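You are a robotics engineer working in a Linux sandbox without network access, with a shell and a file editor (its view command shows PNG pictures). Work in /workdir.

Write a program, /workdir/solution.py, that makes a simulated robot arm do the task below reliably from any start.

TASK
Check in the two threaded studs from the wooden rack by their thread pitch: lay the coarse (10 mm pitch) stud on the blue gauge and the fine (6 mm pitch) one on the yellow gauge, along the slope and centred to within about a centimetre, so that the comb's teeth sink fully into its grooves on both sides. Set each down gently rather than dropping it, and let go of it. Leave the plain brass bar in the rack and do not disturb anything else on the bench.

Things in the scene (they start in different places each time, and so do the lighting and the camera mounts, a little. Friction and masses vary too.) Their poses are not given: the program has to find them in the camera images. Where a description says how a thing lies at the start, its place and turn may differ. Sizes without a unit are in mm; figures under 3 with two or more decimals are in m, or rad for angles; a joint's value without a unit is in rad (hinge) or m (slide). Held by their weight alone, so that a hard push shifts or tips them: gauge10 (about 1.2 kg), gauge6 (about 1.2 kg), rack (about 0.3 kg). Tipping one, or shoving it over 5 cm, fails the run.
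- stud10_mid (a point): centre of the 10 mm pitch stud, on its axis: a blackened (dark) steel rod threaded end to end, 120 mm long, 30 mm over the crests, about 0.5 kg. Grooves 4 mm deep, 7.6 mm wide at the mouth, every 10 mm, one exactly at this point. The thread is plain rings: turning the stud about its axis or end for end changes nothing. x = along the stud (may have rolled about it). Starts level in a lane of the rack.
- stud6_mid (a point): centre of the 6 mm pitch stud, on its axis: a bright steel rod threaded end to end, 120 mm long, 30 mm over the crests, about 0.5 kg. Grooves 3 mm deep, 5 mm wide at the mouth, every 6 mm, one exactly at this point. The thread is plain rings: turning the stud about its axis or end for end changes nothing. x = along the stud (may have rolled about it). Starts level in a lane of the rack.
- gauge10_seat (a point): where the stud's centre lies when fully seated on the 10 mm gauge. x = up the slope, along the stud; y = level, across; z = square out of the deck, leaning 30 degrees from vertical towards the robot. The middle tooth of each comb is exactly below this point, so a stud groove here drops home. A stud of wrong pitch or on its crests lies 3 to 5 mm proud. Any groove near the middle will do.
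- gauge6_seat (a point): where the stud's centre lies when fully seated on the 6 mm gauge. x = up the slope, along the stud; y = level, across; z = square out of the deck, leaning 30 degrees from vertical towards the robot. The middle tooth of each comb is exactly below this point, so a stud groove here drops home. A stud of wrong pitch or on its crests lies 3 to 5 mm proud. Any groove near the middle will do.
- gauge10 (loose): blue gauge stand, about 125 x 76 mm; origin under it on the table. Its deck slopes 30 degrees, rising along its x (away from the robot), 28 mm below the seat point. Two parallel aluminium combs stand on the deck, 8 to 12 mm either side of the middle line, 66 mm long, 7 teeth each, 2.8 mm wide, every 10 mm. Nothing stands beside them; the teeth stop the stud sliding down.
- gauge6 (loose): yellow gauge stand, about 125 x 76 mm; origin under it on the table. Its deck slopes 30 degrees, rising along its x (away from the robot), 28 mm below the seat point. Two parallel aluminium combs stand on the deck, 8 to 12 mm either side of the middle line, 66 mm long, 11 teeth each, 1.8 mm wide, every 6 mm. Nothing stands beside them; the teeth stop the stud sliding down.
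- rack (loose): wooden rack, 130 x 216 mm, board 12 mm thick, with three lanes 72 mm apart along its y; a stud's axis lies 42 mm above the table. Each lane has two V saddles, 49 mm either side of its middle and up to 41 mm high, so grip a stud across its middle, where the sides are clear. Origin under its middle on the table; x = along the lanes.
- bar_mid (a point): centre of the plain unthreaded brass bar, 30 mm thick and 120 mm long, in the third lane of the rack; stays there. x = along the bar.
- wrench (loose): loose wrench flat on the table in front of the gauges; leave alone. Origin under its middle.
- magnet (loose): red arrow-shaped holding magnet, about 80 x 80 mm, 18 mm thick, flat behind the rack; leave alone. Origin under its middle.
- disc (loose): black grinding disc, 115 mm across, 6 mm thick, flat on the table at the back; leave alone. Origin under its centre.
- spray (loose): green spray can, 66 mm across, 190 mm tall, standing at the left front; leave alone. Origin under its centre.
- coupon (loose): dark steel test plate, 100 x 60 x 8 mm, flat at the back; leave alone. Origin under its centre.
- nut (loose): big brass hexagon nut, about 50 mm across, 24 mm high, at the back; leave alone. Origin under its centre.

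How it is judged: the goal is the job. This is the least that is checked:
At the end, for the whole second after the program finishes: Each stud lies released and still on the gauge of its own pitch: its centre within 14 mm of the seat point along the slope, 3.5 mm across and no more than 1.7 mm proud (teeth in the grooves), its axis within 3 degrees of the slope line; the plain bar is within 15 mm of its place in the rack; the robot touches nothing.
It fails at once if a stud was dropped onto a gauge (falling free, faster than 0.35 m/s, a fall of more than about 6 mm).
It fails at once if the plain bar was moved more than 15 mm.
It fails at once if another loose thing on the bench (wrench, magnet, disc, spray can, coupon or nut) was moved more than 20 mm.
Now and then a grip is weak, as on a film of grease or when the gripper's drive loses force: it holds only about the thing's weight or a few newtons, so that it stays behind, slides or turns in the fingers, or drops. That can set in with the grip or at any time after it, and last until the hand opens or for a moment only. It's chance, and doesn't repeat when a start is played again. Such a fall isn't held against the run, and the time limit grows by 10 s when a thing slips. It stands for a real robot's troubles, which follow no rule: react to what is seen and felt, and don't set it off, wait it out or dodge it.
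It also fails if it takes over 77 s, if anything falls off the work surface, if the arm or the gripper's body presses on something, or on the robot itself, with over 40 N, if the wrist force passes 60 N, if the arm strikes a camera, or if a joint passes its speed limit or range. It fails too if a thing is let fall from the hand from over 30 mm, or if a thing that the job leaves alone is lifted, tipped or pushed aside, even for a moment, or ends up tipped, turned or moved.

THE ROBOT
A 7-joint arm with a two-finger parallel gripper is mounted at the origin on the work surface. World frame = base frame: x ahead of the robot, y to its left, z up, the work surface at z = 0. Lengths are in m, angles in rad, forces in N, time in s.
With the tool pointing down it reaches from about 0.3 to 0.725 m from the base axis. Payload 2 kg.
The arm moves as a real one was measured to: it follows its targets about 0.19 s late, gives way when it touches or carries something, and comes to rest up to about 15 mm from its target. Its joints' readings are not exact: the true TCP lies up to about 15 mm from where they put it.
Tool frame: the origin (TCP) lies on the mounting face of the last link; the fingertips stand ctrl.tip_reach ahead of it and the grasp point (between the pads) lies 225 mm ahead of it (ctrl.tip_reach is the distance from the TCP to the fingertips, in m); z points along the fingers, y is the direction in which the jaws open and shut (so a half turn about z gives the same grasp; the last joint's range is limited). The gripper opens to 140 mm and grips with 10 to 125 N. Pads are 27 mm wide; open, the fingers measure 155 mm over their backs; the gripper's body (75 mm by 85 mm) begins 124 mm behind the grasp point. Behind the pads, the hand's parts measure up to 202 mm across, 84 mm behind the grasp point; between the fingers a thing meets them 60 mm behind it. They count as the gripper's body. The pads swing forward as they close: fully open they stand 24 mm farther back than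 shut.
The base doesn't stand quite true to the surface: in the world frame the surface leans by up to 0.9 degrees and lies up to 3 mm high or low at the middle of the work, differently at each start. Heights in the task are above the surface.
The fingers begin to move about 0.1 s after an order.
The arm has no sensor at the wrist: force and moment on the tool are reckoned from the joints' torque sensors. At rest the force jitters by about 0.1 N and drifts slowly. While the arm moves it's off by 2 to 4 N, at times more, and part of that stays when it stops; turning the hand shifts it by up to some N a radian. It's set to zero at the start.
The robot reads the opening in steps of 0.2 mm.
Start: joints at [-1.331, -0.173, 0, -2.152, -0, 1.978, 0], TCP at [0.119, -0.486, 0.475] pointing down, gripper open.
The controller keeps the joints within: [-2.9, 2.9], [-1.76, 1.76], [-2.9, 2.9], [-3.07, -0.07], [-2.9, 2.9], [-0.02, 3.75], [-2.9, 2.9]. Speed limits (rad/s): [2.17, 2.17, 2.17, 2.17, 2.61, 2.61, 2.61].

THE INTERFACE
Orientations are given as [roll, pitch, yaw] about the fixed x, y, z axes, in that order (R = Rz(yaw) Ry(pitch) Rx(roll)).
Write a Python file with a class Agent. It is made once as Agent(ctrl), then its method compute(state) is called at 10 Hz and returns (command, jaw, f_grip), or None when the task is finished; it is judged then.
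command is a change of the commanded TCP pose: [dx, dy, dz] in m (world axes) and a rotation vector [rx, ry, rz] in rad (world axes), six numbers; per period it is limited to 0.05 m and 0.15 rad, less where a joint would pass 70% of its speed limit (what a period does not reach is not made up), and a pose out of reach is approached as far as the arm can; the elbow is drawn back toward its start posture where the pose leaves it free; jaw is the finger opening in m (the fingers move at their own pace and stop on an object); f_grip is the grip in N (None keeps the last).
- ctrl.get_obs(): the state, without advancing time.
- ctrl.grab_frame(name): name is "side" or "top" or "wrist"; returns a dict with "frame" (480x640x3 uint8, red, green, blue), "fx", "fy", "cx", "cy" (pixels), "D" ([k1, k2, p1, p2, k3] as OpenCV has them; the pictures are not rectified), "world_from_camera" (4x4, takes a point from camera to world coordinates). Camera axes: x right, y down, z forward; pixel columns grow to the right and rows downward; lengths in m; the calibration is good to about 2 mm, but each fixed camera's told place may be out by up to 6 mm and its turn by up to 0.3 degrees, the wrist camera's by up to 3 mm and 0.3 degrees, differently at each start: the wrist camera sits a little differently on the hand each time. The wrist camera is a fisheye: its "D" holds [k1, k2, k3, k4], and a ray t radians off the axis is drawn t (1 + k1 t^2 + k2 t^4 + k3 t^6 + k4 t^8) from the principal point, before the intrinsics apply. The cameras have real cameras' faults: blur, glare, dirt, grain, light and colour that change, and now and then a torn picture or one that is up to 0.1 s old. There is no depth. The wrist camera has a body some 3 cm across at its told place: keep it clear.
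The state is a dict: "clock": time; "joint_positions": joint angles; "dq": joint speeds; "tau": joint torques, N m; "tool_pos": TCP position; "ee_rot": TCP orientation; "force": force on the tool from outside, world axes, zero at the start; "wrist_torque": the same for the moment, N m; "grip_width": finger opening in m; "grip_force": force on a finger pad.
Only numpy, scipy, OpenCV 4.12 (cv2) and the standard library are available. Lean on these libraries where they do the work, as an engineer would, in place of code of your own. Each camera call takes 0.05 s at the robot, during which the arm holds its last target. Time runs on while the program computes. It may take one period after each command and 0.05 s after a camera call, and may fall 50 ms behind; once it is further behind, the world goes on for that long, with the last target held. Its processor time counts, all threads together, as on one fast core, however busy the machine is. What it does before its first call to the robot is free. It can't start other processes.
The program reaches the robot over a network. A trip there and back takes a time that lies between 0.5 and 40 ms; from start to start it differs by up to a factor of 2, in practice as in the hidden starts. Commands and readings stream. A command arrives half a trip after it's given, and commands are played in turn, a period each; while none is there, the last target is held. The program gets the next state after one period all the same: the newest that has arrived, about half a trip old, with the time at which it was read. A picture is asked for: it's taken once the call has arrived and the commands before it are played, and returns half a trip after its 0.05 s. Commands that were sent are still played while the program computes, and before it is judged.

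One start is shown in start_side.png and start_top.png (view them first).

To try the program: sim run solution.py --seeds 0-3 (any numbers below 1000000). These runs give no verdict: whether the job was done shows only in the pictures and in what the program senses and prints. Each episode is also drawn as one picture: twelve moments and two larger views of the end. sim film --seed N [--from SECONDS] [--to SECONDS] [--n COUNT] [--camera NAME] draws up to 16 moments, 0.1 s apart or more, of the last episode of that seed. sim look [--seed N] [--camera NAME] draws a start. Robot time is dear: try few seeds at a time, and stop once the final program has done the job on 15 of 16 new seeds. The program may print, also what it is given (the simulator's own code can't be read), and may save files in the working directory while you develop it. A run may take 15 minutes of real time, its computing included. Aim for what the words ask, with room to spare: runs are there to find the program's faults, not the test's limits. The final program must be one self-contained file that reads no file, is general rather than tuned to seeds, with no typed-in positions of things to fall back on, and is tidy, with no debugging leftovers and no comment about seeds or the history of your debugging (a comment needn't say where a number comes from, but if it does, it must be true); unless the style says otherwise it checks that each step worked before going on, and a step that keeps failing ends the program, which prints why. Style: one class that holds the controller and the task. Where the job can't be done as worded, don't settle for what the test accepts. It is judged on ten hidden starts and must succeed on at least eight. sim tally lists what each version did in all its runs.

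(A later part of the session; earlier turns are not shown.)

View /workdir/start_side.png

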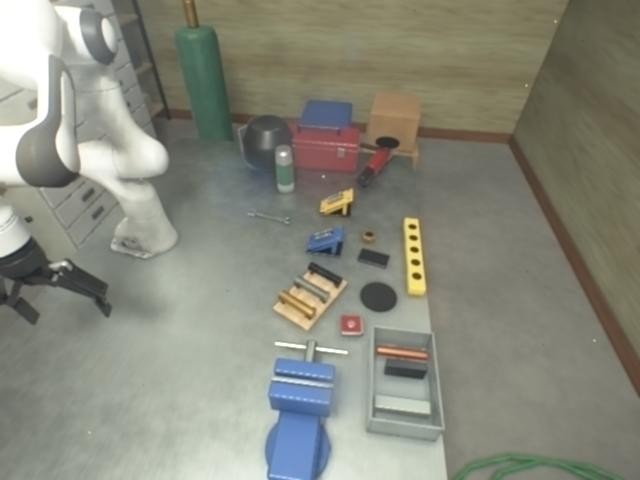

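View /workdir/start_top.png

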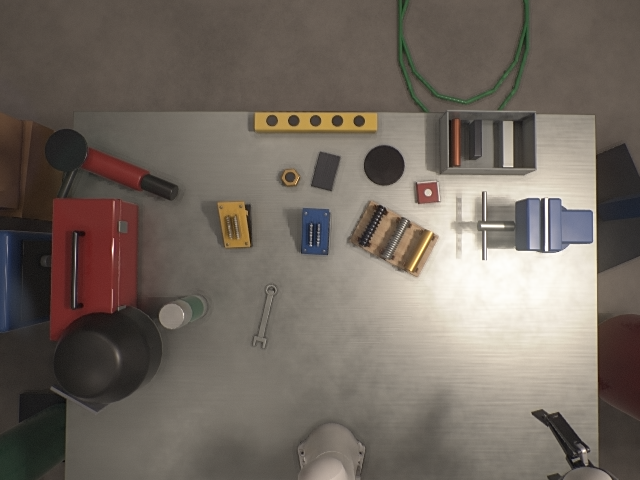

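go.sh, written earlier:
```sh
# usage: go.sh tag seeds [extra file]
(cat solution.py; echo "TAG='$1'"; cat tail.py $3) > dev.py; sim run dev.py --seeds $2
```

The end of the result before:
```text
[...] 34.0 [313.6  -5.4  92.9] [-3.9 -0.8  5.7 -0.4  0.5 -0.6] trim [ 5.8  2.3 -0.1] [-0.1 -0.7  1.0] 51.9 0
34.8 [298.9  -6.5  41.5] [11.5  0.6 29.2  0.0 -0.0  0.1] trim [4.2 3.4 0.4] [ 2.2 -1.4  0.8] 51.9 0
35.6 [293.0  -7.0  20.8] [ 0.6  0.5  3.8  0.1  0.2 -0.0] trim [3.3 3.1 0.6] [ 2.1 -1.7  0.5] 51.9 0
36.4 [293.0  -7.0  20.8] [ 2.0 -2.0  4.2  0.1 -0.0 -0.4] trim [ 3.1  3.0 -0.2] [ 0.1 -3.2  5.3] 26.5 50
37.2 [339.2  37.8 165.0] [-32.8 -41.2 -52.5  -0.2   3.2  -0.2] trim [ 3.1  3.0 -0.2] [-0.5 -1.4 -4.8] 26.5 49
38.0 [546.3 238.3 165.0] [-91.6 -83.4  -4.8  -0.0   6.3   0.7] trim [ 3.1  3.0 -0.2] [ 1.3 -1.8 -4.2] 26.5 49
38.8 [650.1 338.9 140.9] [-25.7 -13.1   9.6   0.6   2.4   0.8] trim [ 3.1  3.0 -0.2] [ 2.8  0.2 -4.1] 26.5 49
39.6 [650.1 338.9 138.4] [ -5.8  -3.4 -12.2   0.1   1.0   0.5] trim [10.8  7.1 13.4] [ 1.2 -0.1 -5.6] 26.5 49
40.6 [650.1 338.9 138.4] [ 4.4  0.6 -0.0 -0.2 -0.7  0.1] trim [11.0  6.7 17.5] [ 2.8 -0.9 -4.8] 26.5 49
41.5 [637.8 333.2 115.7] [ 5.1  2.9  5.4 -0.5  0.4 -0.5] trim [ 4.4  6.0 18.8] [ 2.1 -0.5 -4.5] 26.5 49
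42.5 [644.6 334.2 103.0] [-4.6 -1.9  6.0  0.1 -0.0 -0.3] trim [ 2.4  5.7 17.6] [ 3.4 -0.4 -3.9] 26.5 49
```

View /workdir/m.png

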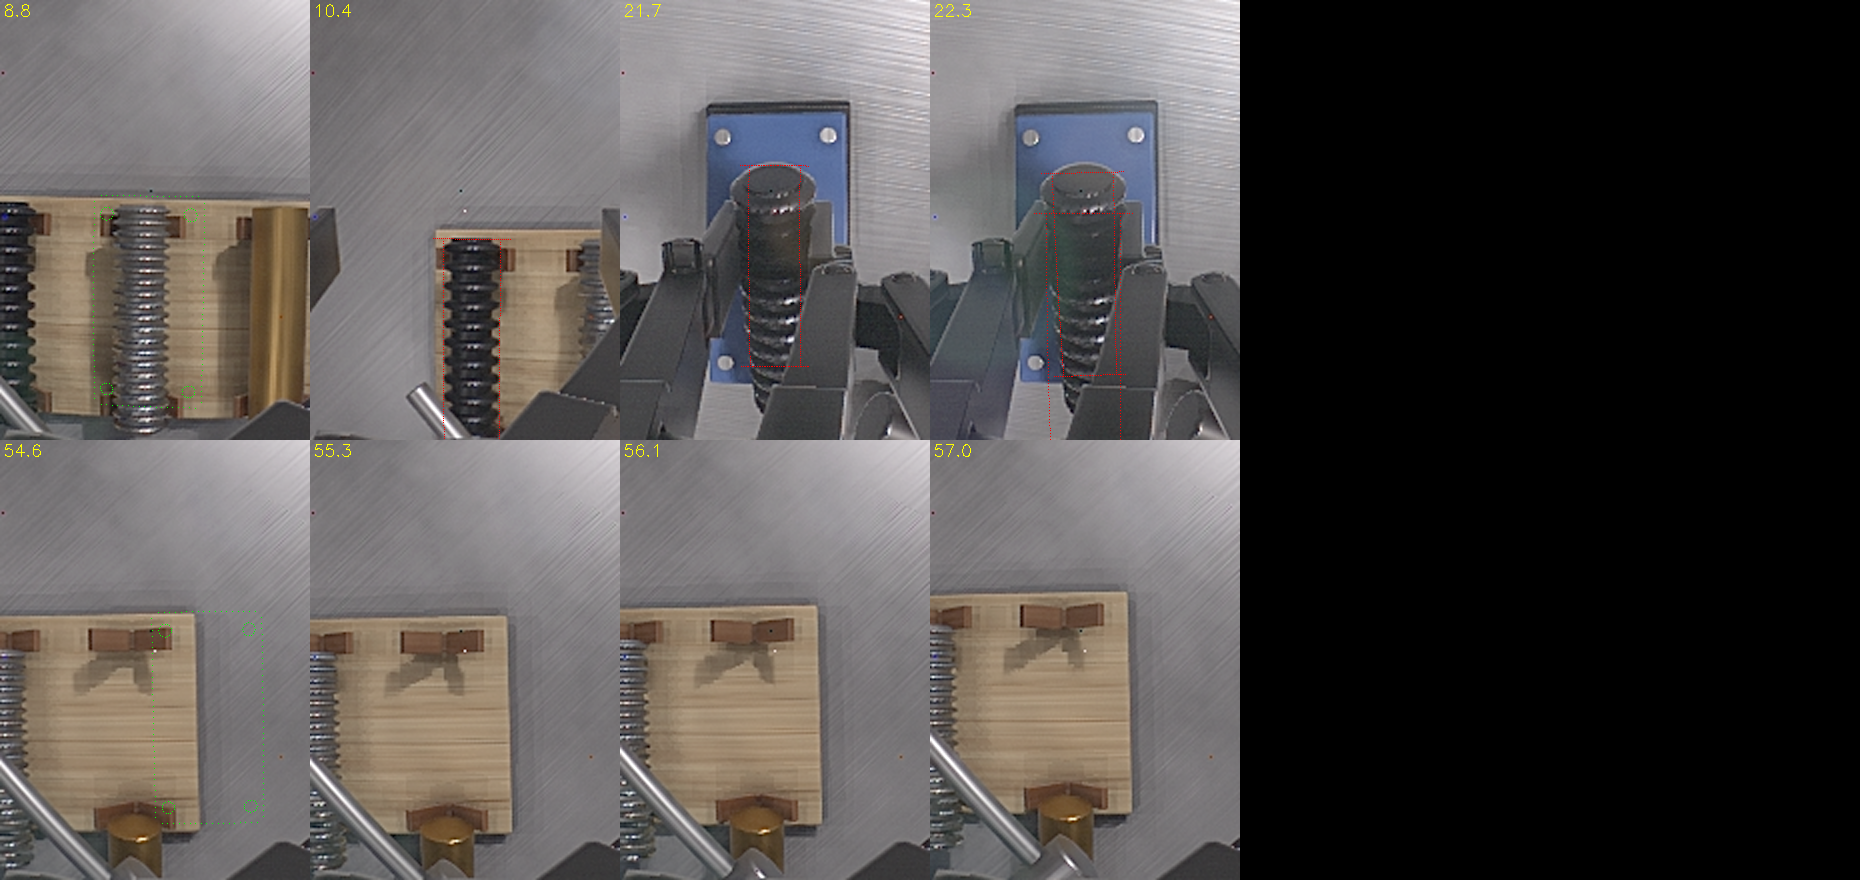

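```bash
cd /workdir && sed -n 1,480p solution.py
```

```bash
cd /workdir && sed -n 481,1000p solution.py; cat ed.py go.sh tail.py
```

```text
"""Lay two threaded studs from a rack on the comb gauges of their own pitch.

The top camera says roughly where things are. Everything exact is measured with
the wrist camera, close up, so that the arm's and the cameras' errors cancel.

Poses are 4x4 matrices with x along the stud and z upward. The hand's pose lies
at the grasp point, with z pointing back at the wrist. A stud is home when its
pose equals that of the gauge's seat. Steps that take time are generators of
robot commands.
"""
from collections import deque
from itertools import chain, product

import cv2
import numpy as np
from scipy.interpolate import RectBivariateSpline
from scipy.ndimage import (distance_transform_edt, gaussian_filter, gaussian_filter1d,
                           gaussian_gradient_magnitude, uniform_filter, uniform_filter1d)
from scipy.optimize import least_squares, minimize
from scipy.spatial.transform import Rotation

# Things. A stud and its gauge go by their pitch.
COARSE, FINE = 0.010, 0.006
NAME = {COARSE: "coarse", FINE: "fine"}
GROOVE = {COARSE: (0.004, 0.004, 0.0076), FINE: (0.003, 0.0024, 0.005)}    # depth, floor, mouth
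TOOTH_WIDTH = {COARSE: 0.0028, FINE: 0.0018}
STUD_LENGTH, STUD_RADIUS = 0.120, 0.015
RACK_SIZE, BOARD_HEIGHT, LANE_HEIGHT, LANE_SPACING = (0.130, 0.216), 0.012, 0.042, 0.072
GAUGE_SIZE, SLOPE, SEAT_ABOVE_DECK = (0.125, 0.076), np.radians(30), 0.028
# The gauge's deck and its four screw heads, as measured in wrist camera pictures.
DECK_SIZE, DECK_HEIGHT = (0.135, 0.0686), 0.065
SCREW_AT, SCREW_RADIUS = (0.056, 0.026, 0.002), 0.004
# Coloured plates, found by their outlines: size, depth below their frame, slope, colour weights.
RACK = "rack"
PLATES = {COARSE: (DECK_SIZE, SEAT_ABOVE_DECK, SLOPE, (-1, 0, 1)),
          FINE: (DECK_SIZE, SEAT_ABOVE_DECK, SLOPE, (0.5, 0.5, -1)),
          RACK: (RACK_SIZE, 0, 0, (0.5, 0.5, -1))}
# The vise, as measured in the fixed cameras' pictures, from the middle of its front face:
# strips (x, y, length, width) that show edges from above, and its handle as balls (x, y, z, radius).
VISE_AXIS_HEIGHT = 0.082
VISE_LINES = ((0.052, 0.078, 0.074, 0.014), (-0.052, 0.078, 0.074, 0.014), (0, 0.04, 0.03, 0.062),
              (0, 0, 0.122, 0.006), (0, -0.076, 0.138, 0.022))
VISE_HANDLE = np.array([(x, 0.078, 0, 0.006) for x in np.linspace(-0.087, 0.087, 25)]
                       + [(0, y, 0, 0.015) for y in np.linspace(0, 0.083, 9)])

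# Robot.
PERIOD = 0.1
GRASP_REACH = 0.225
WRIST_LEVER, WRIST_REACH = 0.332, 0.755     # of the wrist: from the grasp point, from the base
JAW_WIDE, JAW_LOOK, JAW_NARROW = 0.14, 0.10, 0.052
FIRM_GRIP, LIGHT_GRIP = 50, 15
# Pads, links and knuckles at JAW_NARROW as boxes in the hand's frame: middle height, half sizes.
HAND_BOXES = ((0.02, (0.0135, 0.034, 0.037)), (0.084, (0.019, 0.064, 0.038)), (0.16, (0.038, 0.066, 0.04)))
CLEARANCE = 0.018
TRAVEL_HEIGHT, TURN_SPEED = 0.165, 0.9
# A stud is gripped with the hand leaning away from the robot. Over the gauge the
# hand then stands that much more upright, clear of tall things in front of it.
LEAN = np.radians(16)

# The least that counts as seen.
MIN_BOX, MIN_BOARD, MIN_DECK = 0.1, 0.5, 0.65
MIN_SILHOUETTE, MIN_RINGS, MIN_STUD = 0.35, 0.1, 0.6


class Agent:
    def __init__(self, ctrl):
        self.ctrl = ctrl
        self.tool_in_hand = self.pose(z=GRASP_REACH, roll=np.pi)    # its own inverse
        self.sense(ctrl.get_obs())
        self.goal = self.sent = self.hand
        self.past_goals = deque([self.goal] * 3, maxlen=3)
        self.trim = np.zeros(6)
        self.jaw, self.grip_force = JAW_LOOK, FIRM_GRIP
        self.rack, self.seats = None, {}
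        self.vise_handle = self.free_spot = None
        self.lane = None                                            # which one the stud came from
        self.held = None                                            # the stud's pose in the hand
        self.task = self.run()

    def compute(self, state):
        self.sense(state)
        try:
            return next(self.task, None)
        except RuntimeError as reason:
            self.say(f"giving up: {reason}")
            return None

    def sense(self, state):
        self.state = state
        roll, pitch, yaw = state["ee_rot"]
        self.hand = self.pose(*state["tool_pos"], yaw, -pitch, roll) @ self.tool_in_hand

    def say(self, text):
        print(f"{self.state['clock']:5.1f} s: {text}")

    # -------------------------------------------------------------------- task

    def run(self):
        yield from self.survey()
        # The farther gauge first, so that nothing is carried over a seated stud.
        for pitch in sorted(self.seats, key=lambda p: -self.distance(self.seats[p], self.rack)):
            yield from self.check_in(pitch)
        self.say("both studs are checked in")

    def survey(self):
        """Find the rack, both gauges and the vise in the top camera."""
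        def find(height, size, blue, degrees, ignore=None):
            return self.find_box(view, self.pose(0.52, 0, height), (0.28, 0.5), size, blue,
                                 np.radians(np.arange(-degrees, degrees + 1, 5)), ignore)

        def rack_and_beyond(points):
            offset = points - self.rack[:3, 3]
            on_rack = (abs(offset @ self.rack[:3, :2]) < np.add(RACK_SIZE, 0.02) / 2).all(-1)
            return on_rack | (offset[..., 1] < -0.1)

        for _ in range(5):
            view = self.look("top")
            others = [self.look("top")["frame"] for _ in range(2)]
            view["frame"] = np.median([view["frame"], *others], axis=0)
            board, worst = find(BOARD_HEIGHT, RACK_SIZE, False, 65)
            self.rack = self.find_plate(view, board, RACK, 0.008)
            for pitch in (COARSE, FINE):
                deck, score = find(DECK_HEIGHT, GAUGE_SIZE, pitch == COARSE, 35, rack_and_beyond)
                seat = deck @ self.pose(rise=SLOPE) @ self.pose(z=SEAT_ABOVE_DECK)
                self.seats[pitch] = self.find_plate(view, seat, pitch, 0.012)
                worst = min(worst, score)
            if worst > MIN_BOX:
                self.vise_handle = self.find_vise_handle(view)
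                self.free_spot = self.find_free_spot(view)
                return
            yield from self.hold(0.3)
        raise RuntimeError("the top camera does not show the rack and both gauges")

    def check_in(self, pitch):
        """Bring one stud home, fetching it again from wherever a mishap leaves it."""
        yield from self.view_gauge(pitch)
        yield from self.view_rack(pitch)
        stud = self.lanes()[self.lane]                              # where it should be, if known
        for _ in range(8):
            if stud is None:
                stud = yield from self.search(pitch)
            stud = yield from self.view_stud(pitch, stud)
            if stud is None:
                self.say(f"the {NAME[pitch]} stud is not lying where it was expected")
                continue
            if not (yield from self.grip(stud)):
                self.say(f"there is no room for the fingers beside the {NAME[pitch]} stud")
                if self.lies_low(stud):
                    yield from self.take_from_corner(stud)
                stud = None
                continue
            rests = yield from self.as_long_as(self.is_holding, self.lay(pitch))
            if not self.is_holding():
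                self.say(f"the {NAME[pitch]} stud slipped out of the fingers")
            elif not rests:
                self.say(f"the {NAME[pitch]} stud needs a new grip")
                yield from self.put_aside(2 * STUD_RADIUS, JAW_NARROW)
                stud = None
                continue
            yield from self.let_go(JAW_NARROW)
            if self.distance(self.hand, self.seats[pitch]) < 0.09:
                stud = yield from self.inspect(pitch)
                if stud is not None and self.is_home(pitch, stud):
                    return
            elif np.linalg.norm(self.change(self.hand, stud)[:2]) > 0.025:
                stud = None
        raise RuntimeError(f"the {NAME[pitch]} stud is not on its gauge after eight tries")

    def view_gauge(self, pitch):
        """Measure the gauge from above it, with the hand empty."""
        seat = self.seats[pitch]
        yield from self.travel(seat @ self.pose(-0.02, 0, 0.06, rise=-LEAN), JAW_LOOK)
        seat = yield from self.measure(lambda view: self.see_plate(view, seat, pitch, 0.045))
        if seat is None:
            raise RuntimeError(f"the wrist camera cannot make out the {NAME[pitch]} gauge")
        self.seats[pitch] = seat

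    def view_rack(self, pitch):
        """Measure the rack from above it, and find the lane that holds rings of this pitch."""
        yield from self.travel(self.rack @ self.pose(-0.03, 0, 0.13, rise=-LEAN), JAW_WIDE)
        rack = yield from self.measure(lambda view: self.see_plate(view, self.rack, RACK, 0.04), 0.002)
        if rack is None:
            raise RuntimeError("the wrist camera cannot make out the rack")
        # The arm and the top camera disagree about the vise by as much as about the rack.
        self.vise_handle[:, :3] += self.change(self.rack, rack)[:3]
        self.rack = rack
        for _ in range(5):
            view = self.look()
            fits = [(lane, *self.fit_rings(view, lane, pitch)) for lane in self.lanes()]
            scores = [rings * (self.distance(lane, stud) < 0.015) for lane, stud, rings in fits]
            if max(scores) > MIN_RINGS:
                self.lane = np.argmax(scores)
                return
            yield from self.move(self.goal @ self.pose(0.008), speed=0.1)
            yield from self.settle(0.005)
        raise RuntimeError(f"no lane of the rack shows a {NAME[pitch]} thread")

    def lanes(self):
        return [self.rack @ self.pose(0, n * LANE_SPACING, LANE_HEIGHT - BOARD_HEIGHT) for n in (-1, 0, 1)]

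    def view_stud(self, pitch, rough):
        """Measure a stud from just above it, with the hand turned as for the grip. None if it is gone."""
        grasp, _ = self.plan_grasp(rough)
        yield from self.travel(rough @ grasp @ self.pose(-0.055, 0, 0.085), JAW_LOOK)
        return (yield from self.measure(
            lambda view: self.snap_to_lane(self.see_stud(view, rough, pitch)), 0.003))

    def snap_to_lane(self, stud):
        """A stud that lies in a lane has the rack's direction and height, which are seen better."""
        for lane in self.lanes() if stud is not None else ():
            x, y, z, yaw, rise, _ = self.parts(self.relative(lane, stud))
            if abs(x) < 0.012 and abs(y) < 0.008 and abs(z) < 0.009 and max(abs(yaw), abs(rise)) < 0.1:
                return lane @ self.pose(x, y)
        return stud

    def search(self, pitch):
        """Look for a lost stud, first under the hand and then all over the work area."""
        spots = [self.pose(*self.hand[:2, 3], TRAVEL_HEIGHT)]
        spots += [self.pose(x, y, TRAVEL_HEIGHT) for x, y in
                  ((0.6, 0.28), (0.65, 0.0), (0.6, -0.25), (0.42, 0.08), (0.4, -0.25))]
        while spots:
            spots.sort(key=lambda spot: self.distance(spot, self.hand))
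            yield from self.travel(spots.pop(0), JAW_WIDE)
            below = self.points(self.hand, -0.05, 0, 0.025 - TRAVEL_HEIGHT)
            stud = self.find_stud(self.look(), below, 0.22, pitch)
            if stud is not None:
                return stud
        raise RuntimeError(f"the {NAME[pitch]} stud is nowhere to be seen")

    def lies_low(self, stud):
        """Whether a stud lies flat on the bench or the rack's board, with no room beneath it."""
        return stud[2, 3] < self.rack[2, 3] + 1.5 * STUD_RADIUS

    def bench_obstacles(self):
        """Balls (x, y, z, radius) that outline what a fallen stud may have rolled against."""
        rim = self.outline(RACK)[0][::3, :2] / RACK_SIZE
        plates = [(self.rack, RACK_SIZE)]
        for seat in self.seats.values():
            deck = seat @ self.pose(z=-SEAT_ABOVE_DECK)
            foot = deck @ self.pose(rise=-SLOPE) @ self.pose(z=BOARD_HEIGHT - DECK_HEIGHT)
            plates += [(deck, DECK_SIZE), (foot, GAUGE_SIZE)]
        edges = np.vstack([self.points(frame, *(rim * size).T) for frame, size in plates])
        rods = np.vstack([self.points(lane, np.linspace(-0.048, 0.048, 13), 0)
                          for n, lane in enumerate(self.lanes()) if n != self.lane])
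        return np.vstack([self.vise_handle, np.insert(edges, 3, 0, 1), np.insert(rods, 3, STUD_RADIUS, 1)])

    def clearance(self, frame, balls, boxes=HAND_BOXES):
        """The gap, up to CLEARANCE, between some balls and some boxes on a frame's z axis."""
        centres = self.points(np.linalg.inv(frame), *balls[:, :3].T)
        beyond = np.array([abs(centres - [0, 0, height]) - half for height, half in boxes])
        gaps = np.linalg.norm(np.maximum(beyond, 0), axis=-1) + np.minimum(beyond.max(-1), 0)
        return np.min(gaps - balls[:, 3], initial=CLEARANCE)

    def plan_grasp(self, stud):
        """The hand's pose on the stud, as near the usual one as room and reach allow, and its clearance."""
        low = self.lies_low(stud)
        balls = self.bench_obstacles() if low else self.vise_handle
        options = []
        for shift, lean, roll in product(0.01 * np.arange(-3, 4), LEAN - 0.1 * np.arange(5),
                                         [0] if low else 0.17 * np.arange(-2, 3)):
            height = 0.004 if low else 0.018 * abs(roll) - 0.001       # room for the fingertips
            grasp = self.pose(shift, roll=roll) @ self.pose(z=height, rise=-lean)
            overreach = np.hypot(*self.points(stud @ grasp, 0, 0, WRIST_LEVER)[:2]) - WRIST_REACH
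            clearance = self.clearance(stud @ grasp, balls)
            cost = (2000 * shift ** 2 + 12 * (LEAN - lean) + abs(roll) + 100 * max(0, overreach)
                    + 14 * (1 - clearance / CLEARANCE) ** 2)
            if overreach < 0.03:
                options.append((cost, grasp, clearance))
        if not options:
            raise RuntimeError("the stud lies out of reach")
        return min(options, key=lambda option: option[0])[1:]

    def plan_lift(self):
        """The hand's poses that lift the held stud: straight up, or aslant past an obstacle."""
        stud_box = [(0, (STUD_LENGTH / 2, STUD_RADIUS, 0.7 * STUD_RADIUS))]

        def path(x, y):
            return [self.pose(x * u, y * u, 0.008 + 0.07 * u) @ self.goal for u in np.linspace(0, 1, 6)]

        def cost(aside):
            gaps = [min(self.clearance(T, self.vise_handle),
                        self.clearance(T @ self.held, self.vise_handle, stud_box)) for T in path(*aside)]
            return np.hypot(*aside) - 20 * (min(gaps) + np.mean(gaps))

        aside = min(product((0, -0.03, 0.03, -0.06, 0.06), repeat=2), key=cost)
        return path(*aside)[::5] if any(aside) else []

    def grip(self, stud):
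        """Close the fingers across the stud's middle. Returns False if they cannot get there."""
        grasp, clearance = self.plan_grasp(stud)
        if self.lies_low(stud) and clearance < 0:
            return False
        if not (yield from self.reach_for(stud @ grasp, JAW_NARROW)):
            return False
        x, _, z, _, rise, _ = self.parts(self.relative(self.hand, stud))
        self.held = self.pose(x, 0, z, rise=rise)
        yield from self.close_on(2 * STUD_RADIUS)
        return True

    def take_from_corner(self, stud):
        """Take a stud that lies close beside something by its ends, and put it where there is room."""
        hand = stud @ self.pose(z=-0.006, yaw=-np.copysign(np.pi / 2, self.parts(stud)[3]))
        yield from self.travel(hand @ self.pose(z=0.11), JAW_WIDE)
        if (yield from self.reach_for(hand, JAW_WIDE)):
            yield from self.close_on(STUD_LENGTH)
            yield from self.put_aside(STUD_LENGTH, JAW_WIDE)

    def put_aside(self, width, jaw):
        """Put the held stud down on the free spot. If it hangs askew, it turns level in a light grip."""
        def carry():
            high = self.pose(z=0.24 - self.goal[2, 3]) @ self.goal
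            abreast = self.pose(y=down[1, 3] - high[1, 3]) @ high
            yield from self.move(high, abreast, down @ self.pose(z=0.2), down @ self.pose(z=0.11), speed=0.4)
            free_force = self.state["force"][2]
            for command in chain(self.move(down, speed=0.06), self.hold(0.5)):
                yield command
                load = self.state["force"][2] - free_force
                if load > 4:
                    self.grip_force = LIGHT_GRIP
                if load > 15:
                    return

        # The fingertips stand farther back the wider they are apart.
        height = np.interp(width, (2 * STUD_RADIUS, STUD_LENGTH), (0.019, 0.007))
        down = self.pose(*self.free_spot, self.rack[2, 3] - BOARD_HEIGHT + height, self.parts(self.goal)[3])
        yield from self.as_long_as(lambda: self.is_holding(width), carry())
        yield from self.let_go(jaw)

    def reach_for(self, hand, jaw):
        """Bring the open fingers down to a pose. Backs off and returns False if they meet something."""
        def approach():
            yield from self.move(hand @ self.pose(z=0.075), speed=0.15)
            yield from self.settle(0.006)
            yield from self.move(hand, speed=0.08)
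            yield from self.settle(0.004, patience=1.0)
            return self.distance(self.hand, hand) < 0.008

        self.jaw = jaw
        free_force = self.state["force"]
        if (yield from self.as_long_as(lambda: np.linalg.norm(self.state["force"] - free_force) < 9,
                                       approach())):
            return True
        yield from self.move(hand @ self.pose(z=0.12), speed=0.2)
        return False

    def close_on(self, width):
        """Close the fingers, slowly at first so as not to knock the stud."""
        self.grip_force = FIRM_GRIP
        for self.jaw in width + np.array([0.010, 0.005, 0.001, -0.003]):
            yield self.step(self.goal, trim=False)
        self.jaw = 0.0
        yield from self.hold(0.3, trim=False)

    def let_go(self, jaw):
        self.jaw = jaw
        yield from self.hold(0.4, trim=False)

    def is_holding(self, width=2 * STUD_RADIUS):
        return -0.012 < self.state["grip_width"] - width < 0.006

    @staticmethod
    def as_long_as(condition, steps):
        """Run the steps while the condition holds. Returns their result, or False if cut short."""
        try:
            while condition():
                yield next(steps)
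        except StopIteration as finished:
            return finished.value
        return False

    def hand_for(self, pitch, *offset):
        """The hand's pose that puts the held stud at an offset from its seat."""
        return self.seats[pitch] @ self.pose(*offset) @ np.linalg.inv(self.held)

    def lay(self, pitch):
        """Carry the held stud to its gauge and lower it. Returns whether it rests in the combs."""
        lift = self.plan_lift()
        if lift:
            yield from self.move(*lift, speed=0.1)
        # From here the camera sees the stud's near end against the deck's paint.
        hover = (0.026, 0.004, 0.04)
        yield from self.travel(self.hand_for(pitch, *hover), self.jaw, speed=0.33)
        for _ in range(3):
            if not (yield from self.sight_held_stud(pitch)):
                return False
            if not (yield from self.sight_seat(pitch, 0.02)):
                self.say(f"the {NAME[pitch]} gauge does not show past the stud")
                hover = np.add(hover, (0.01, 0, 0.01))
            else:
                yield from self.move(self.hand_for(pitch, 0, 0, 0.03), speed=0.1)
                borne = yield from self.lower(pitch)
                yield from self.sight_seat(pitch, 0.006)
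                stud = self.hand @ self.held
                if borne and self.is_home(pitch, stud, slack=0.0003):
                    return True
                self.say(f"the {NAME[pitch]} stud has not sunk in: {self.describe(pitch, stud)}")
            yield from self.move(self.goal @ self.pose(z=0.025), self.hand_for(pitch, *hover), speed=0.1)
            yield from self.settle(0.005)
        return False

    def sight_held_stud(self, pitch):
        """Measure how the stud sits in the hand. Returns False if it has slid or turned too far."""
        held = yield from self.measure(lambda view: self.see_held_stud(view, pitch), 0.002)
        if held is None:
            return False
        x, _, z, _, rise, _ = self.parts(self.relative(self.held, held))
        self.held = held
        return abs(x) < 0.016 and abs(z) < 0.014 and abs(rise) < np.radians(13)

    def sight_seat(self, pitch, reach):
        """Measure the gauge past the held stud. Returns whether it could be seen."""
        seat = yield from self.measure(
            lambda view: self.see_plate(view, self.seats[pitch], pitch, reach, self.hand @ self.held))
        if seat is not None:
            self.seats[pitch] = seat
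        return seat is not None

    def lower(self, pitch):
        """Creep down, watching the gauge. Returns whether it came to bear the stud.

        The hand never stops on the way, since the joints' friction throws it aside
        at each start, and it presses lightly, since the gauge slides easily.
        """
        up = self.seats[pitch][:3, 2]
        height = self.relative(self.seats[pitch], self.goal @ self.held)[2, 3]
        forces, levels = [], []
        for count in range(70):
            if count % 3 == 2:
                seat = self.see_plate(self.look(), self.seats[pitch], pitch, 0.005, self.hand @ self.held)
                if seat is not None and self.distance(seat, self.seats[pitch]) < 0.008:
                    self.seats[pitch] = self.between(self.seats[pitch], seat, 0.5)
            x, y, z = self.relative(self.seats[pitch], self.hand @ self.held)[:3, 3]
            forces.append(self.state["force"] @ up)
            levels.append(self.hand[:3, 3] @ up)
            load = np.mean(forces[-2:]) - np.percentile(forces[-25:], 30)
            stalled = count > 3 and levels[-3] - levels[-1] < 0.0007
            if load > 5.5 or (load > 2.5 and stalled and z < 0.008):
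                yield from self.hold(0.2, trim=False)
                return True
            if z < -0.012 or height < z - 0.03:
                break
            astray = 0.004 < z < 0.012 and max(abs(x), abs(y) / 2) > 0.001
            height -= 0.0005 if astray else np.interp(z, (0.012, 0.022), (0.0012, 0.0022))
            yield self.step(self.hand_for(pitch, 0, 0, height), give=up)
        return False

    def inspect(self, pitch):
        """Back away from the gauge. Returns the pose of the stud that lies on it, or None."""
        yield from self.view_gauge(pitch)
        stud = yield from self.measure(lambda view: self.see_stud(view, self.seats[pitch], pitch))
        if stud is not None:
            self.say(f"the {NAME[pitch]} stud lies {self.describe(pitch, stud)}")
        return stud

    def is_home(self, pitch, stud, slack=0.001):
        """Whether the stud is centred and straight on its gauge, with its grooves on the teeth."""
        x, y, z, yaw, _, _ = self.parts(self.relative(self.seats[pitch], stud))
        play = (GROOVE[pitch][2] - TOOTH_WIDTH[pitch]) / 2
        in_groove = abs((x + pitch / 2) % pitch - pitch / 2) < play + slack
        return in_groove and abs(x) < 0.01 and abs(y) < 0.0025 and z < 0.003 and abs(yaw) < 0.04

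    def describe(self, pitch, stud):
        x, y, z, yaw, _, _ = self.parts(self.relative(self.seats[pitch], stud))
        return (f"{1e3 * x:.1f} mm along, {1e3 * y:.1f} mm across, {1e3 * z:.1f} mm above "
                f"and {np.degrees(yaw):.1f} degrees off the seat")

    def look(self, camera="wrist"):
        return self.ctrl.grab_frame(camera)

    def measure(self, see, tolerance=0.0015):
        """The mean of the first two poses that `see` finds alike in wrist pictures, or None."""
        poses = []
        for count in range(7):
            pose = see(self.look())
            yield self.step(self.goal, trim=False)
            if pose is not None:
                for other in poses:
                    if self.distance(other, pose) < tolerance:
                        return self.between(other, pose, 0.5)
                poses.append(pose)
```

```text
            elif count >= 3 and not poses:
                break
        return None

    # ------------------------------------------------------------------ motion

    def step(self, goal, trim=True, give=(0, 0, 0)):
        """The command for one period.

        The arm comes to rest off its target, so the difference between the hand and
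        the goal of 0.3 s ago is summed into a trim, except along the direction `give`.
        """
        if trim:
            error = self.change(self.hand, self.past_goals[0])
            error[:3] -= np.multiply(give, error[:3] @ give)
            limit = np.repeat([0.025, 0.08], 3)
            self.trim = np.clip(self.trim + 0.22 * error, -limit, limit)
        self.goal = goal
        self.past_goals.append(goal)
        before, self.sent = self.sent, self.changed(goal, self.trim)
        command = self.change(before @ self.tool_in_hand, self.sent @ self.tool_in_hand)
        return command, self.jaw, self.grip_force

    def hold(self, seconds, trim=True):
        for _ in range(round(seconds / PERIOD)):
            yield self.step(self.goal, trim)

    def move(self, *path, speed):
        """Move smoothly through the poses, rounding the corners. A slow, straight move is trimmed."""
        start = self.goal
        legs = np.diff([self.change(start, T) for T in (start, *path)], axis=0)
        lengths, angles = np.linalg.norm(legs.reshape(-1, 2, 3), axis=2).T
        spans = 0.3 + np.hypot(lengths / speed, angles / TURN_SPEED)
        overlaps = np.r_[0, 0.5 * np.minimum(spans[1:], spans[:-1])]
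        ends = np.cumsum(spans - overlaps)
        heading = legs[0, :3] / (np.linalg.norm(legs[0, :3]) + 1e-9)
        trim = len(path) == 1 and speed <= 0.1
        for t in np.arange(PERIOD, ends[-1] + PERIOD, PERIOD):
            u = np.clip((t - ends) / spans + 1, 0, 1)
            yield self.step(self.changed(start, u * u * (3 - 2 * u) @ legs), trim, heading)

    def settle(self, tolerance, patience=1.5):
        """Wait until the hand is near its goal and almost still."""
        yield from self.hold(0.3, trim=False)
        for _ in range(round(patience / PERIOD)):
            before = self.hand
            yield self.step(self.goal)
            if max(self.distance(self.hand, self.goal), 3 * self.distance(self.hand, before)) < tolerance:
                return

    def travel(self, target, jaw, speed=0.4):
        """Go to a pose, rising first and, if it is far off, passing above the things on the bench."""
        far = np.linalg.norm(self.change(self.goal, target)[:2]) > 0.1
        height = max(target[2, 3], TRAVEL_HEIGHT if far else 0)
        corners = [self.changed(T, np.array([0, 0, height - T[2, 3], 0, 0, 0]))
                   for T in (self.goal, target) if T[2, 3] < height - 0.005]
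        for command in self.move(*corners, target, speed=speed if far else 0.2):
            yield command
            if self.hand[2, 3] > height - 0.03:
                self.jaw = jaw
        self.jaw = jaw
        yield from self.settle(0.005)

    # ---------------------------------------------------------------- geometry

    @staticmethod
    def pose(x=0.0, y=0.0, z=0.0, yaw=0.0, rise=0.0, roll=0.0):
        """A pose whose x axis heads along `yaw` and climbs at the angle `rise`."""
        T = np.eye(4)
        T[:3, :3] = Rotation.from_euler("ZYX", [yaw, -rise, roll]).as_matrix()
        T[:3, 3] = x, y, z
        return T

    @staticmethod
    def parts(T):
        """The inverse of pose(): x, y, z, yaw, rise, roll."""
        return np.r_[T[:3, 3], Rotation.from_matrix(T[:3, :3]).as_euler("ZYX") * [1, -1, 1]]

    @staticmethod
    def relative(frame, T):
        """The pose T as seen from another frame."""
        return np.linalg.inv(frame) @ T

    @staticmethod
    def distance(a, b):
        return np.linalg.norm(a[:3, 3] - b[:3, 3])

    @staticmethod
    def change(start, end):
        """Shift and rotation vector, in world axes, that lead from one pose to another."""
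        turn = Rotation.from_matrix(end[:3, :3] @ start[:3, :3].T)
        return np.r_[end[:3, 3] - start[:3, 3], turn.as_rotvec()]

    @staticmethod
    def changed(start, change):
        """The inverse of change()."""
        T = start.copy()
        T[:3, :3] = Rotation.from_rotvec(change[3:]).as_matrix() @ start[:3, :3]
        T[:3, 3] += change[:3]
        return T

    def between(self, start, end, share):
        return self.changed(start, share * self.change(start, end))

    @staticmethod
    def points(T, x, y, z=0.0):
        """World points from (broadcast) coordinates in the frame T."""
        return np.stack(np.broadcast_arrays(x, y, z), -1) @ T[:3, :3].T + T[:3, 3]

    # ------------------------------------------------------------------ vision

    @staticmethod
    def project(view, points):
        """Pixel positions of world points."""
        T, D = view["world_from_camera"], view["D"]
        x, y, z = np.moveaxis((points - T[:3, 3]) @ T[:3, :3], -1, 0)
        if len(D) == 4:
            r = np.hypot(x, y) + 1e-12
            t = np.arctan2(r, z)
            scale = t * np.polyval([*D[::-1], 1], t * t) / r
            u, v = x * scale, y * scale
        else:
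            x, y = x / z, y / z
            r2 = x * x + y * y
            scale = np.polyval([D[4], D[1], D[0], 1], r2)
            u = x * scale + 2 * D[2] * x * y + D[3] * (r2 + 2 * x * x)
            v = y * scale + 2 * D[3] * x * y + D[2] * (r2 + 2 * y * y)
        return np.stack([u * view["fx"] + view["cx"], v * view["fy"] + view["cy"]], -1)

    def colours(self, view, points):
        """The picture's colours at a 2D array of world points."""
        pixels = self.project(view, points).astype(np.float32)
        return cv2.remap(view["frame"].astype(np.float32), pixels, None, cv2.INTER_CUBIC,
                         borderMode=cv2.BORDER_REPLICATE).clip(0, 255)

    @staticmethod
    def tint(image, blue):
        """How blue, or else how yellow, each pixel is (0 to 1) beside the grey bench."""
        level = np.log(cv2.GaussianBlur(image, (0, 0), 0.6) + 12)
        level -= np.median(level - level.mean(-1, keepdims=True), axis=(0, 1))
        r, g, b = np.moveaxis(level, -1, 0)
        if blue:
            tint = np.minimum(b - r, 2 * (b - g))
        else:
            tint = np.minimum(r, g) - b - np.maximum(0, (r - g) - 1.2 * (g - b))
        return np.clip((tint - 0.04) / 0.16, 0, 1)

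    @staticmethod
    def box_scores(image, cell, size, yaw):
        """At each pixel, how well a bright rectangle on a dark ground fits there."""
        rim = 0.014
        n = int((np.hypot(*size) / 2 + 1.5 * rim) / cell)
        x, y = np.mgrid[-n:n + 1, -n:n + 1] * cell
        outside = np.maximum(abs(x * np.cos(yaw) + y * np.sin(yaw)) - size[0] / 2,
                             abs(y * np.cos(yaw) - x * np.sin(yaw)) - size[1] / 2)
        body = np.clip(0.5 - outside / cell, 0, 1)
        border = body * (outside > -rim)
        ground = np.clip(0.5 - (outside - rim) / cell, 0, 1) - body
        kernel = (body / body.sum() + border / border.sum()) / 2 - 1.5 * ground / ground.sum()
        return cv2.filter2D(image, -1, kernel.astype(np.float32), borderType=cv2.BORDER_REPLICATE)

    def find_box(self, view, plane, reach, size, blue, turns, ignore=None):
        """Pose and score of the best tinted rectangle within `reach` (x, y) of a plane's origin."""
        cell = 0.005
        x, y = np.mgrid[-reach[0]:reach[0]:cell, -reach[1]:reach[1]:cell]
        points = self.points(plane, x, y)
        tint = self.tint(self.colours(view, points), blue)
        if ignore is not None:
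            tint[ignore(points)] = 0
        scores = np.array([self.box_scores(tint, cell, size, yaw) for yaw in turns])
        k, i, j = np.unravel_index(scores.argmax(), scores.shape)
        return plane @ self.pose(x[i, j], y[i, j], yaw=turns[k]), scores.max()

    def find_vise_handle(self, view):
        """Balls that cover the handle of the vise to the robot's right, which can overhang the rack."""
        cell = 0.002
        x, y = np.arange(0.2, 0.95, cell), np.arange(-0.75, -0.1, cell)
        points = self.points(self.pose(z=VISE_AXIS_HEIGHT), x[:, None], y)
        grey = np.log(self.colours(view, points).mean(-1) + 15)
        slope_x, slope_y = (np.sqrt(abs(gaussian_filter(grey, 1, order))) for order in ((1, 0), (0, 1)))
        score = 1
        for *middle, length, width in VISE_LINES:
            edges = (slope_y - slope_x) * np.sign(length - width)
            edges = uniform_filter(edges, (round(length / cell), round(width / cell)))
            score = score * np.roll(edges.clip(0.005), [-round(m / cell) for m in middle], (0, 1))
        return VISE_HANDLE + [*points[np.unravel_index(score.argmax(), score.shape)], 0]

    def find_free_spot(self, view):
        """The x and y of the emptiest patch of bench in front of the robot."""
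        cell = 0.004
        x, y = np.mgrid[0.2:0.65:cell, -0.4:0.25:cell]
        level = np.log(self.colours(view, self.points(np.eye(4), x, y)) + 15)
        edges = gaussian_gradient_magnitude(level, 1.2, axes=(0, 1)).max(-1)
        room = distance_transform_edt(edges < 0.012 + 3 * np.median(edges)) * cell
        score = (np.minimum(room, 0.13) - 0.03 * abs(y)) - ((abs(x - 0.42) > 0.09) | (abs(y + 0.1) > 0.22))
        return x.flat[score.argmax()], y.flat[score.argmax()]

    @staticmethod
    def outline(plate, screws=False):
        """Points where a plate's colour ends, in its frame, and the directions off the colour."""
        (length, width), depth, _, _ = PLATES[plate]
        outline = []
        for side in (-1, 1):
            outline += [(x * length, side * width / 2, 0, 0, side, 0)
                        for x in np.linspace(-0.47, 0.47, round(length / 0.0038))]
            outline += [(side * length / 2, y * width, 0, side, 0, 0)
                        for y in np.linspace(-0.44, 0.44, round(width / 0.0038))]
        if screws and plate != RACK:
            for end, side, angle in product((-1, 1), (-1, 1), np.arange(16) * np.pi / 8):
                inward = np.array([np.cos(angle), np.sin(angle), 0])
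                rim = np.multiply(SCREW_AT, (end, side, 1)) - SCREW_RADIUS * inward
                outline.append((*rim, *inward))
        outline = np.array(outline)
        return outline[:, :3] - [0, 0, depth], outline[:, 3:]

    def visible_outline(self, view, frame, plate, held_stud, screws):
        """A plate's outline without what a held stud and the fingers hide."""
        local, normals = self.outline(plate, screws)
        if held_stud is None:
            return local, normals
        eye = self.relative(held_stud, view["world_from_camera"])[:3, 3]
        rays = self.points(self.relative(held_stud, frame), *local.T) - eye
        x, y, _ = (eye - rays * eye[2] / rays[:, 2:]).T
        free = (x < -0.064) | ((abs(y) > 0.017) & (x < -0.022)) | ((abs(y) > 0.028) & (x < 0))
        return (local[free], normals[free]) if free.any() else (local, normals)

    def colour_edges(self, view, frame, plate, local, normals, reach):
        """Steps along each normal of an outline, and how sharply the colour ends at each step."""
        steps = np.arange(-reach - 0.003, reach + 0.003, 0.0002)
        strips = local[:, None] + steps[:, None] * normals[:, None]
        strips = self.colours(view, self.points(frame, *np.moveaxis(strips, -1, 0)))
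        fading = np.maximum(0, -gaussian_filter1d(strips @ PLATES[plate][3], 5, axis=1, order=1))
        contrast = np.linalg.norm(gaussian_filter1d(strips, 3, axis=1, order=1), axis=-1)
        return steps, fading * np.sqrt(contrast) * (abs(steps) <= reach)

    def find_plate(self, view, frame, plate, reach, held_stud=None):
        """Try all shifts up to `reach`, and small turns, of a plate's frame for the best outline."""
        _, depth, slope, _ = PLATES[plate]
        local, normals = self.visible_outline(view, frame, plate, held_stud, screws=False)
        steps, edges = self.colour_edges(view, frame, plate, local, normals, reach + 0.008)
        edges = gaussian_filter1d(np.sqrt(edges), 5, axis=1)
        x, y, turn = np.ogrid[-reach:reach:0.001, -reach:reach:0.001, -0.2:0.201:0.02]
        score = 0
        for (px, py, _), (nx, ny, _), edge in zip(local, normals, edges):
            offset = nx * (x - turn * py) if nx else ny * (y + turn * px)
            score = score + np.interp(offset, steps, edge)
        i, j, k = np.unravel_index(score.argmax(), score.shape)
        middle = self.points(frame, x.flat[i], y.flat[j], -depth)
        return self.pose(*middle, self.parts(frame)[3] + turn.flat[k], slope) @ self.pose(z=depth)

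    def fit_plate(self, view, frame, plate, reach, held_stud):
        """Fit a plate's frame to the edges within `reach`. Also returns the share of them that fit."""
        _, depth, slope, _ = PLATES[plate]
        local, normals = self.visible_outline(view, frame, plate, held_stud, screws=True)
        steps, edges = self.colour_edges(view, frame, plate, local, normals, reach)

        def pixels(T, shift=0):
            return self.project(view, self.points(T, *(local + shift).T))

        seen = pixels(frame, steps[edges.argmax(1), None] * normals)
        along = pixels(frame, 1e-3 * np.cross(normals, [0, 0, 1])) - pixels(frame)
        across = along[:, ::-1] * [1, -1] / np.linalg.norm(along, axis=1, keepdims=True)
        # Glare and shade move the edges, so each side, and the screws' size, may give a little.
        side = np.round(np.arctan2(normals[:, 1], normals[:, 0]) / (np.pi / 2)).astype(int) % 4
        group = np.where(local[:, 2] > -depth, 4, side)

        def misfit(p):
            off_edge = ((pixels(self.pose(*p[:4], slope)) - seen) * across).sum(1)
            return np.r_[off_edge - p[4:][group], np.repeat(0.15 * p[4:], 60)]

        fit = least_squares(misfit, np.r_[self.parts(frame)[:4], np.zeros(5)], loss="cauchy",
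                            f_scale=300 * reach, x_scale=[1e-3] * 3 + [0.02] + [1] * 5, ftol=1e-3)
        return self.pose(*fit.x[:4], slope), np.mean(abs(fit.fun[:len(local)]) < 0.8)

    def see_plate(self, view, rough, plate, reach, held_stud=None):
        """A plate's exact frame, or None if it does not show within `reach` of the rough one."""
        frame = self.find_plate(view, rough, plate, reach, held_stud)
        for reach in (0.008 if plate == RACK else 0.004, 0.0025, 0.0015):
            before = frame
            frame, share = self.fit_plate(view, frame, plate, reach, held_stud)
            if self.distance(before, frame) > 0.03:
                return None
        return frame if share > (MIN_BOARD if plate == RACK else MIN_DECK) else None

    def find_rings(self, view, centre, reach, pitch):
        """Rough poses of the likeliest level studs of a pitch near a point, best first."""
        cell, shrink, turns = 0.00125, 3, np.radians(np.arange(-90, 90, 9))
        n = int((reach + 0.07) / cell / shrink) * shrink
        axis = (np.arange(-n, n) + 0.5) * cell
        plane = self.pose(*centre)
        grey = np.log(self.colours(view, self.points(plane, axis[:, None], axis)).mean(-1) + 15)
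        grey = cv2.GaussianBlur(grey, (0, 0), 0.1 * pitch / cell)

        def unlikeness(yaw, distance):
            half = distance / cell / 2 * np.array([np.sin(yaw), np.cos(yaw)])
            a, b = (cv2.getRectSubPix(grey, grey.shape, tuple(n - 0.5 + d)) for d in (half, -half))
            return cv2.blur(abs(a - b), (6, 6))[1::shrink, 1::shrink]

        scores = []
        for yaw in turns:
            # A thread looks the same one pitch on, and different half a pitch on.
            same, other = unlikeness(yaw, pitch), unlikeness(yaw, pitch / 2)
            rings = np.maximum(0, (other - same) / (other + same + 0.1))
            scores.append(self.box_scores(rings, cell * shrink, (STUD_LENGTH, 0.036), yaw))
        best, which = np.max(scores, 0), np.argmax(scores, 0)
        axis = axis.reshape(-1, shrink).mean(1)
        best[np.maximum(abs(axis[:, None]), abs(axis)) > reach] = -1
        found = []
        for _ in range(3):
            i, j = np.unravel_index(best.argmax(), best.shape)
            found.append(plane @ self.pose(axis[i], axis[j], yaw=turns[which[i, j]]))
            best[np.hypot(axis[:, None] - axis[i], axis - axis[j]) < 0.045] = -1
        return found

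    def facing(self, view, stud):
        """The stud's pose rolled to face the camera, and the camera's place in that frame."""
        x, y, z = self.relative(stud, view["world_from_camera"])[:3, 3]
        return stud @ self.pose(roll=np.arctan2(-y, z)), np.array([x, 0, np.hypot(y, z)])

    @staticmethod
    def silhouette(eye, along, across, pitch):
        """How much of each cell of the plane through its axis a stud covers, seen from `eye`."""
        half_chord = np.sqrt(np.maximum(0, STUD_RADIUS ** 2 - across ** 2))
        z = np.linspace(-1, 1, 21)[:, None, None] * half_chord
        x = along[:, None] + (eye[0] - along[:, None]) * z / eye[2]
        off_groove = abs((x + pitch / 2) % pitch - pitch / 2)
        depth, floor, mouth = GROOVE[pitch]
        radius = np.interp(off_groove, [floor / 2, mouth / 2], [STUD_RADIUS - depth, STUD_RADIUS])
        inside = np.minimum(radius - np.hypot(across, z), STUD_LENGTH / 2 - abs(x)).max(0)
        return np.clip(0.5 + inside / (across[1] - across[0]), 0, 1).astype(np.float32)

    def fit_silhouette(self, view, stud, pitch, held):
        """Shift and turn the stud's pose until its serrated outline fits the picture.

        Of a held stud, which cannot turn, only the part before the fingers is used.
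        Also returns the correlation between outline and picture.
        """
        cell = 0.0005
        facing, eye = self.facing(view, stud)
        margin = np.array([36, 8] if held else [50, 20])            # cells searched along and across
        last = self.relative(stud, self.hand)[0, 3] - 0.018 if held else 0.072
        along = np.arange(round(-0.068 / cell) - margin[0], round(max(last, -0.045) / cell) + margin[0]) * cell
        across = np.arange(-round(0.022 / cell) - margin[1], round(0.022 / cell) + margin[1] + 1) * cell
        level = np.log(self.colours(view, self.points(facing, along[:, None], across)) + 20)
        grey = level.mean(-1)
        hue = level - grey[..., None]
        body = hue[abs(along) < 0.05]
        unlike_ground = (np.median(body[:, abs(across) < 0.008], (0, 1))
                         - np.median(body[:, abs(across) > 0.018], (0, 1)))
        # Colour tells steel from wood and paint; on the bare bench darkness or ripple takes over.
        ripple = abs(grey - uniform_filter1d(grey, round(pitch / cell), axis=0))
        ripple = uniform_filter1d(np.minimum(ripple, 0.3), round(pitch / cell), axis=0)
        steel = hue @ unlike_ground + (-0.02 * grey if pitch == COARSE else 0.08 * ripple)
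        steel -= cv2.GaussianBlur(steel, (0, 0), 5)

        rows, columns = along[margin[0]:-margin[0]], across[margin[1]:-margin[1]]
        model = self.silhouette(eye, rows, columns, pitch)
        model = cv2.GaussianBlur(model, (0, 0), 1) - cv2.GaussianBlur(model, (0, 0), 5)
        model *= np.where(rows < -0.055, 2, 1).astype(np.float32)[:, None]
        pivot = -0.04 if held else -0.01

        def warped(degrees, percent, corner=(0, 0), shape=steel.shape):
            centre = (-across[0] / cell, (pivot - along[0]) / cell)
            warp = cv2.getRotationMatrix2D(centre, 0 if held else -degrees, 1 + percent / 100)
            warp[:, 2] -= corner[::-1]
            return cv2.warpAffine(steel, warp, shape[::-1], flags=cv2.INTER_CUBIC)

        def best_shift(degrees, percent):
            scores = cv2.matchTemplate(warped(degrees, percent), model, cv2.TM_CCORR)
            return scores.max(), degrees, percent, *np.unravel_index(scores.argmax(), scores.shape)

        degrees = 0 if held else max(best_shift(d, 0) for d in np.arange(-8, 8.1, 2))[1]
        start = np.array(max(best_shift(degrees, p) for p in np.arange(-6, 6.1, 2))[1:])
        fit = minimize(lambda p: -np.vdot(warped(*p[:2], p[2:], model.shape), model), start,
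                       method="Nelder-Mead",
                       options={"initial_simplex": start + 0.7 * np.eye(5, 4), "xatol": 0.1, "fatol": np.inf})
        degrees, percent = 0 if held else fit.x[0], fit.x[1]
        # A picture that had to be enlarged shows a stud that is farther off.
        place = eye + ([pivot, 0, 0] - eye) * (1 + percent / 100)
        shift = (fit.x[2:] - margin) * cell - [pivot, 0]
        found = facing @ self.pose(*place, np.radians(degrees)) @ self.pose(*shift)
        seen = warped(degrees, percent, fit.x[2:], model.shape)[abs(model) > 0.03]
        match = -fit.fun / (np.linalg.norm(model) * np.linalg.norm(seen) + 1e-9)
        return self.pose(*self.parts(found)[:4], *self.parts(stud)[4:]), match

    def fit_rings(self, view, stud, pitch, rises=(0.0,)):
        """Find the stud's distance, and the best of some added rises, from its rings' spacing.

        Also returns how clearly (0 to 1) the worse half of it shows rings of this pitch.
        """
        step = 0.0005
        along, across = np.arange(-0.058, 0.052, step), np.arange(-0.014, 0.0145, 0.001)
        facing, (x, _, z) = self.facing(view, stud)
        height = np.sqrt(np.maximum(0, (STUD_RADIUS - GROOVE[pitch][0] / 4) ** 2 - across ** 2))
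        grey = self.colours(view, self.points(facing, along[:, None], across, height)).mean(-1)
        grey = gaussian_filter1d(np.log(grey + 15), 1.2, axis=0)
        grey -= uniform_filter1d(grey, round(pitch / step), axis=0)
        grey /= np.sqrt(gaussian_filter(grey * grey, (pitch / step / 2, 1)) + 0.03 ** 2)
        # How like itself the picture is, at each place, a given distance farther on.
        lags = np.arange(round(2.8 * pitch / step))
        padded = np.pad(grey, ((0, len(lags)), (0, 0)))
        alike = np.stack([(grey * padded[n:n + len(grey)]).mean(1) for n in lags], 1)
        alike = RectBivariateSpline(along, lags * step, uniform_filter1d(alike, 6, axis=0))
        # Each candidate keeps the near end on its line of sight.
        near = -STUD_LENGTH / 2
        rise, scale, at = np.ix_(rises, np.arange(0.88, 1.12, 0.004), along[:-round(pitch / step):6])
        true = scale * (at - near) * z / (z * np.cos(rise) + (at - x) * np.sin(rise))

        def likeness(pitches):
            on = (true + pitches * pitch) / scale
            return alike.ev(at, x + (near - x + on * np.cos(rise)) * z / (z - on * np.sin(rise)) - at)

        once = likeness(1)
        i, j = np.unravel_index((once + likeness(2)).sum(-1).argmax(), once.shape[:2])
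        end = self.points(facing, x + (near - x) * scale.flat[j], 0, z * (1 - scale.flat[j]))
        fit = self.pose(*end, *self.parts(stud)[3:] + [0, rises[i], 0]) @ self.pose(-near)
        return fit, min(half.mean() for half in np.array_split(once[i, j], 2))

    def fit_stud(self, view, rough, pitch, held):
        """The stud's pose by its outline and by its rings, and how well each of them shows."""
        stud, match = self.fit_silhouette(view, rough, pitch, held)
        tilted, _ = self.fit_rings(view, stud, pitch, np.radians(np.arange(-33, 34, 3)))
        # The rings tell the tilt only roughly, so a small one is not believed.
        if abs(self.parts(self.relative(stud, tilted))[4]) > np.radians(7):
            tilted, tilted_match = self.fit_silhouette(view, tilted, pitch, held)
            if tilted_match > 0.97 * match:
                stud, match = tilted, tilted_match
        return stud, match, *self.fit_rings(view, stud, pitch)

    def see_stud(self, view, rough, pitch):
        """The pose of a free stud of this pitch near the rough one, or None."""
        stud, match, by_rings, rings = self.fit_stud(view, rough, pitch, held=False)
        if rings < MIN_RINGS or match + rings < MIN_STUD or self.distance(stud, by_rings) > 0.02:
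            return None
        return self.between(stud, by_rings, 0.7)

    def see_held_stud(self, view, pitch):
        """The held stud's pose in the hand, or None."""
        stud, match, by_rings, rings = self.fit_stud(view, self.hand @ self.held, pitch, held=True)
        if match < MIN_SILHOUETTE:
            return None
        if rings > MIN_RINGS and self.distance(stud, by_rings) < 0.015:
            stud = self.between(stud, by_rings, 0.6)
        x, y, z, _, rise, _ = self.parts(self.relative(self.hand, stud))
        return self.pose(x, y, z, rise=rise)

    def find_stud(self, view, centre, reach, pitch):
        """The pose of a level stud of this pitch within `reach` of a point, or None."""
        for rough in self.find_rings(view, centre, reach, pitch):
            stud = self.see_stud(view, self.fit_rings(view, rough, pitch)[0], pitch)
            if stud is not None:
                return stud
        return None
s=open('solution.py').read()
def cut(a,b,new):
    global s
    i=s.index(a);j=s.index(b,i) if b else len(s);s=s[:i]+new+s[j:]
def rep(a,b):
    global s
    assert s.count(a)==1,(a,s.count(a));s=s.replace(a,b)
def done(): open('solution.py','w').write(s)
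# usage: go.sh tag seeds [extra file]
(cat solution.py; echo "TAG='$1'"; cat tail.py $3) > dev.py; sim run dev.py --seeds $2
for f in d/*.pkl.0; do cat ${f%.0}.? > ${f%.0}; rm ${f%.0}.?; done

import pickle as _p, time as _t, sys as _s
np.set_printoptions(precision=1,suppress=True,linewidth=200,floatmode='fixed')
_A=Agent
class Agent(_A):
    def __init__(s,c):
        s._log=[];s._calls=[];s._name='d/r_%s_%d.pkl'%(TAG,_t.time()*1e6);super().__init__(c)
    def compute(s,st):
        r=None
        try:
            r=super().compute(st);s._log.append((st,s.goal,s.hand,s.sent,s.jaw))
        finally:
            if r is None or 76.7<st['clock']<76.85: 
                b=_p.dumps((s._log,s._calls))
                for i in range(0,len(b),60000000): open(s._name+'.%d'%(i//60000000),'wb').write(b[i:i+60000000])
            if r is None: print(s._name)
        return r
def _wrap(n):
    def f(s,*a,**k):
        r=getattr(_A,n)(s,*a,**k);s._calls.append((n,s.state['clock'],s.hand,s.jaw,a,k,r,dict(s.seats),s.held));return r
    setattr(Agent,n,f)
for _n in('fit_silhouette','fit_rings','fit_plate','look','is_home'):_wrap(_n)
```

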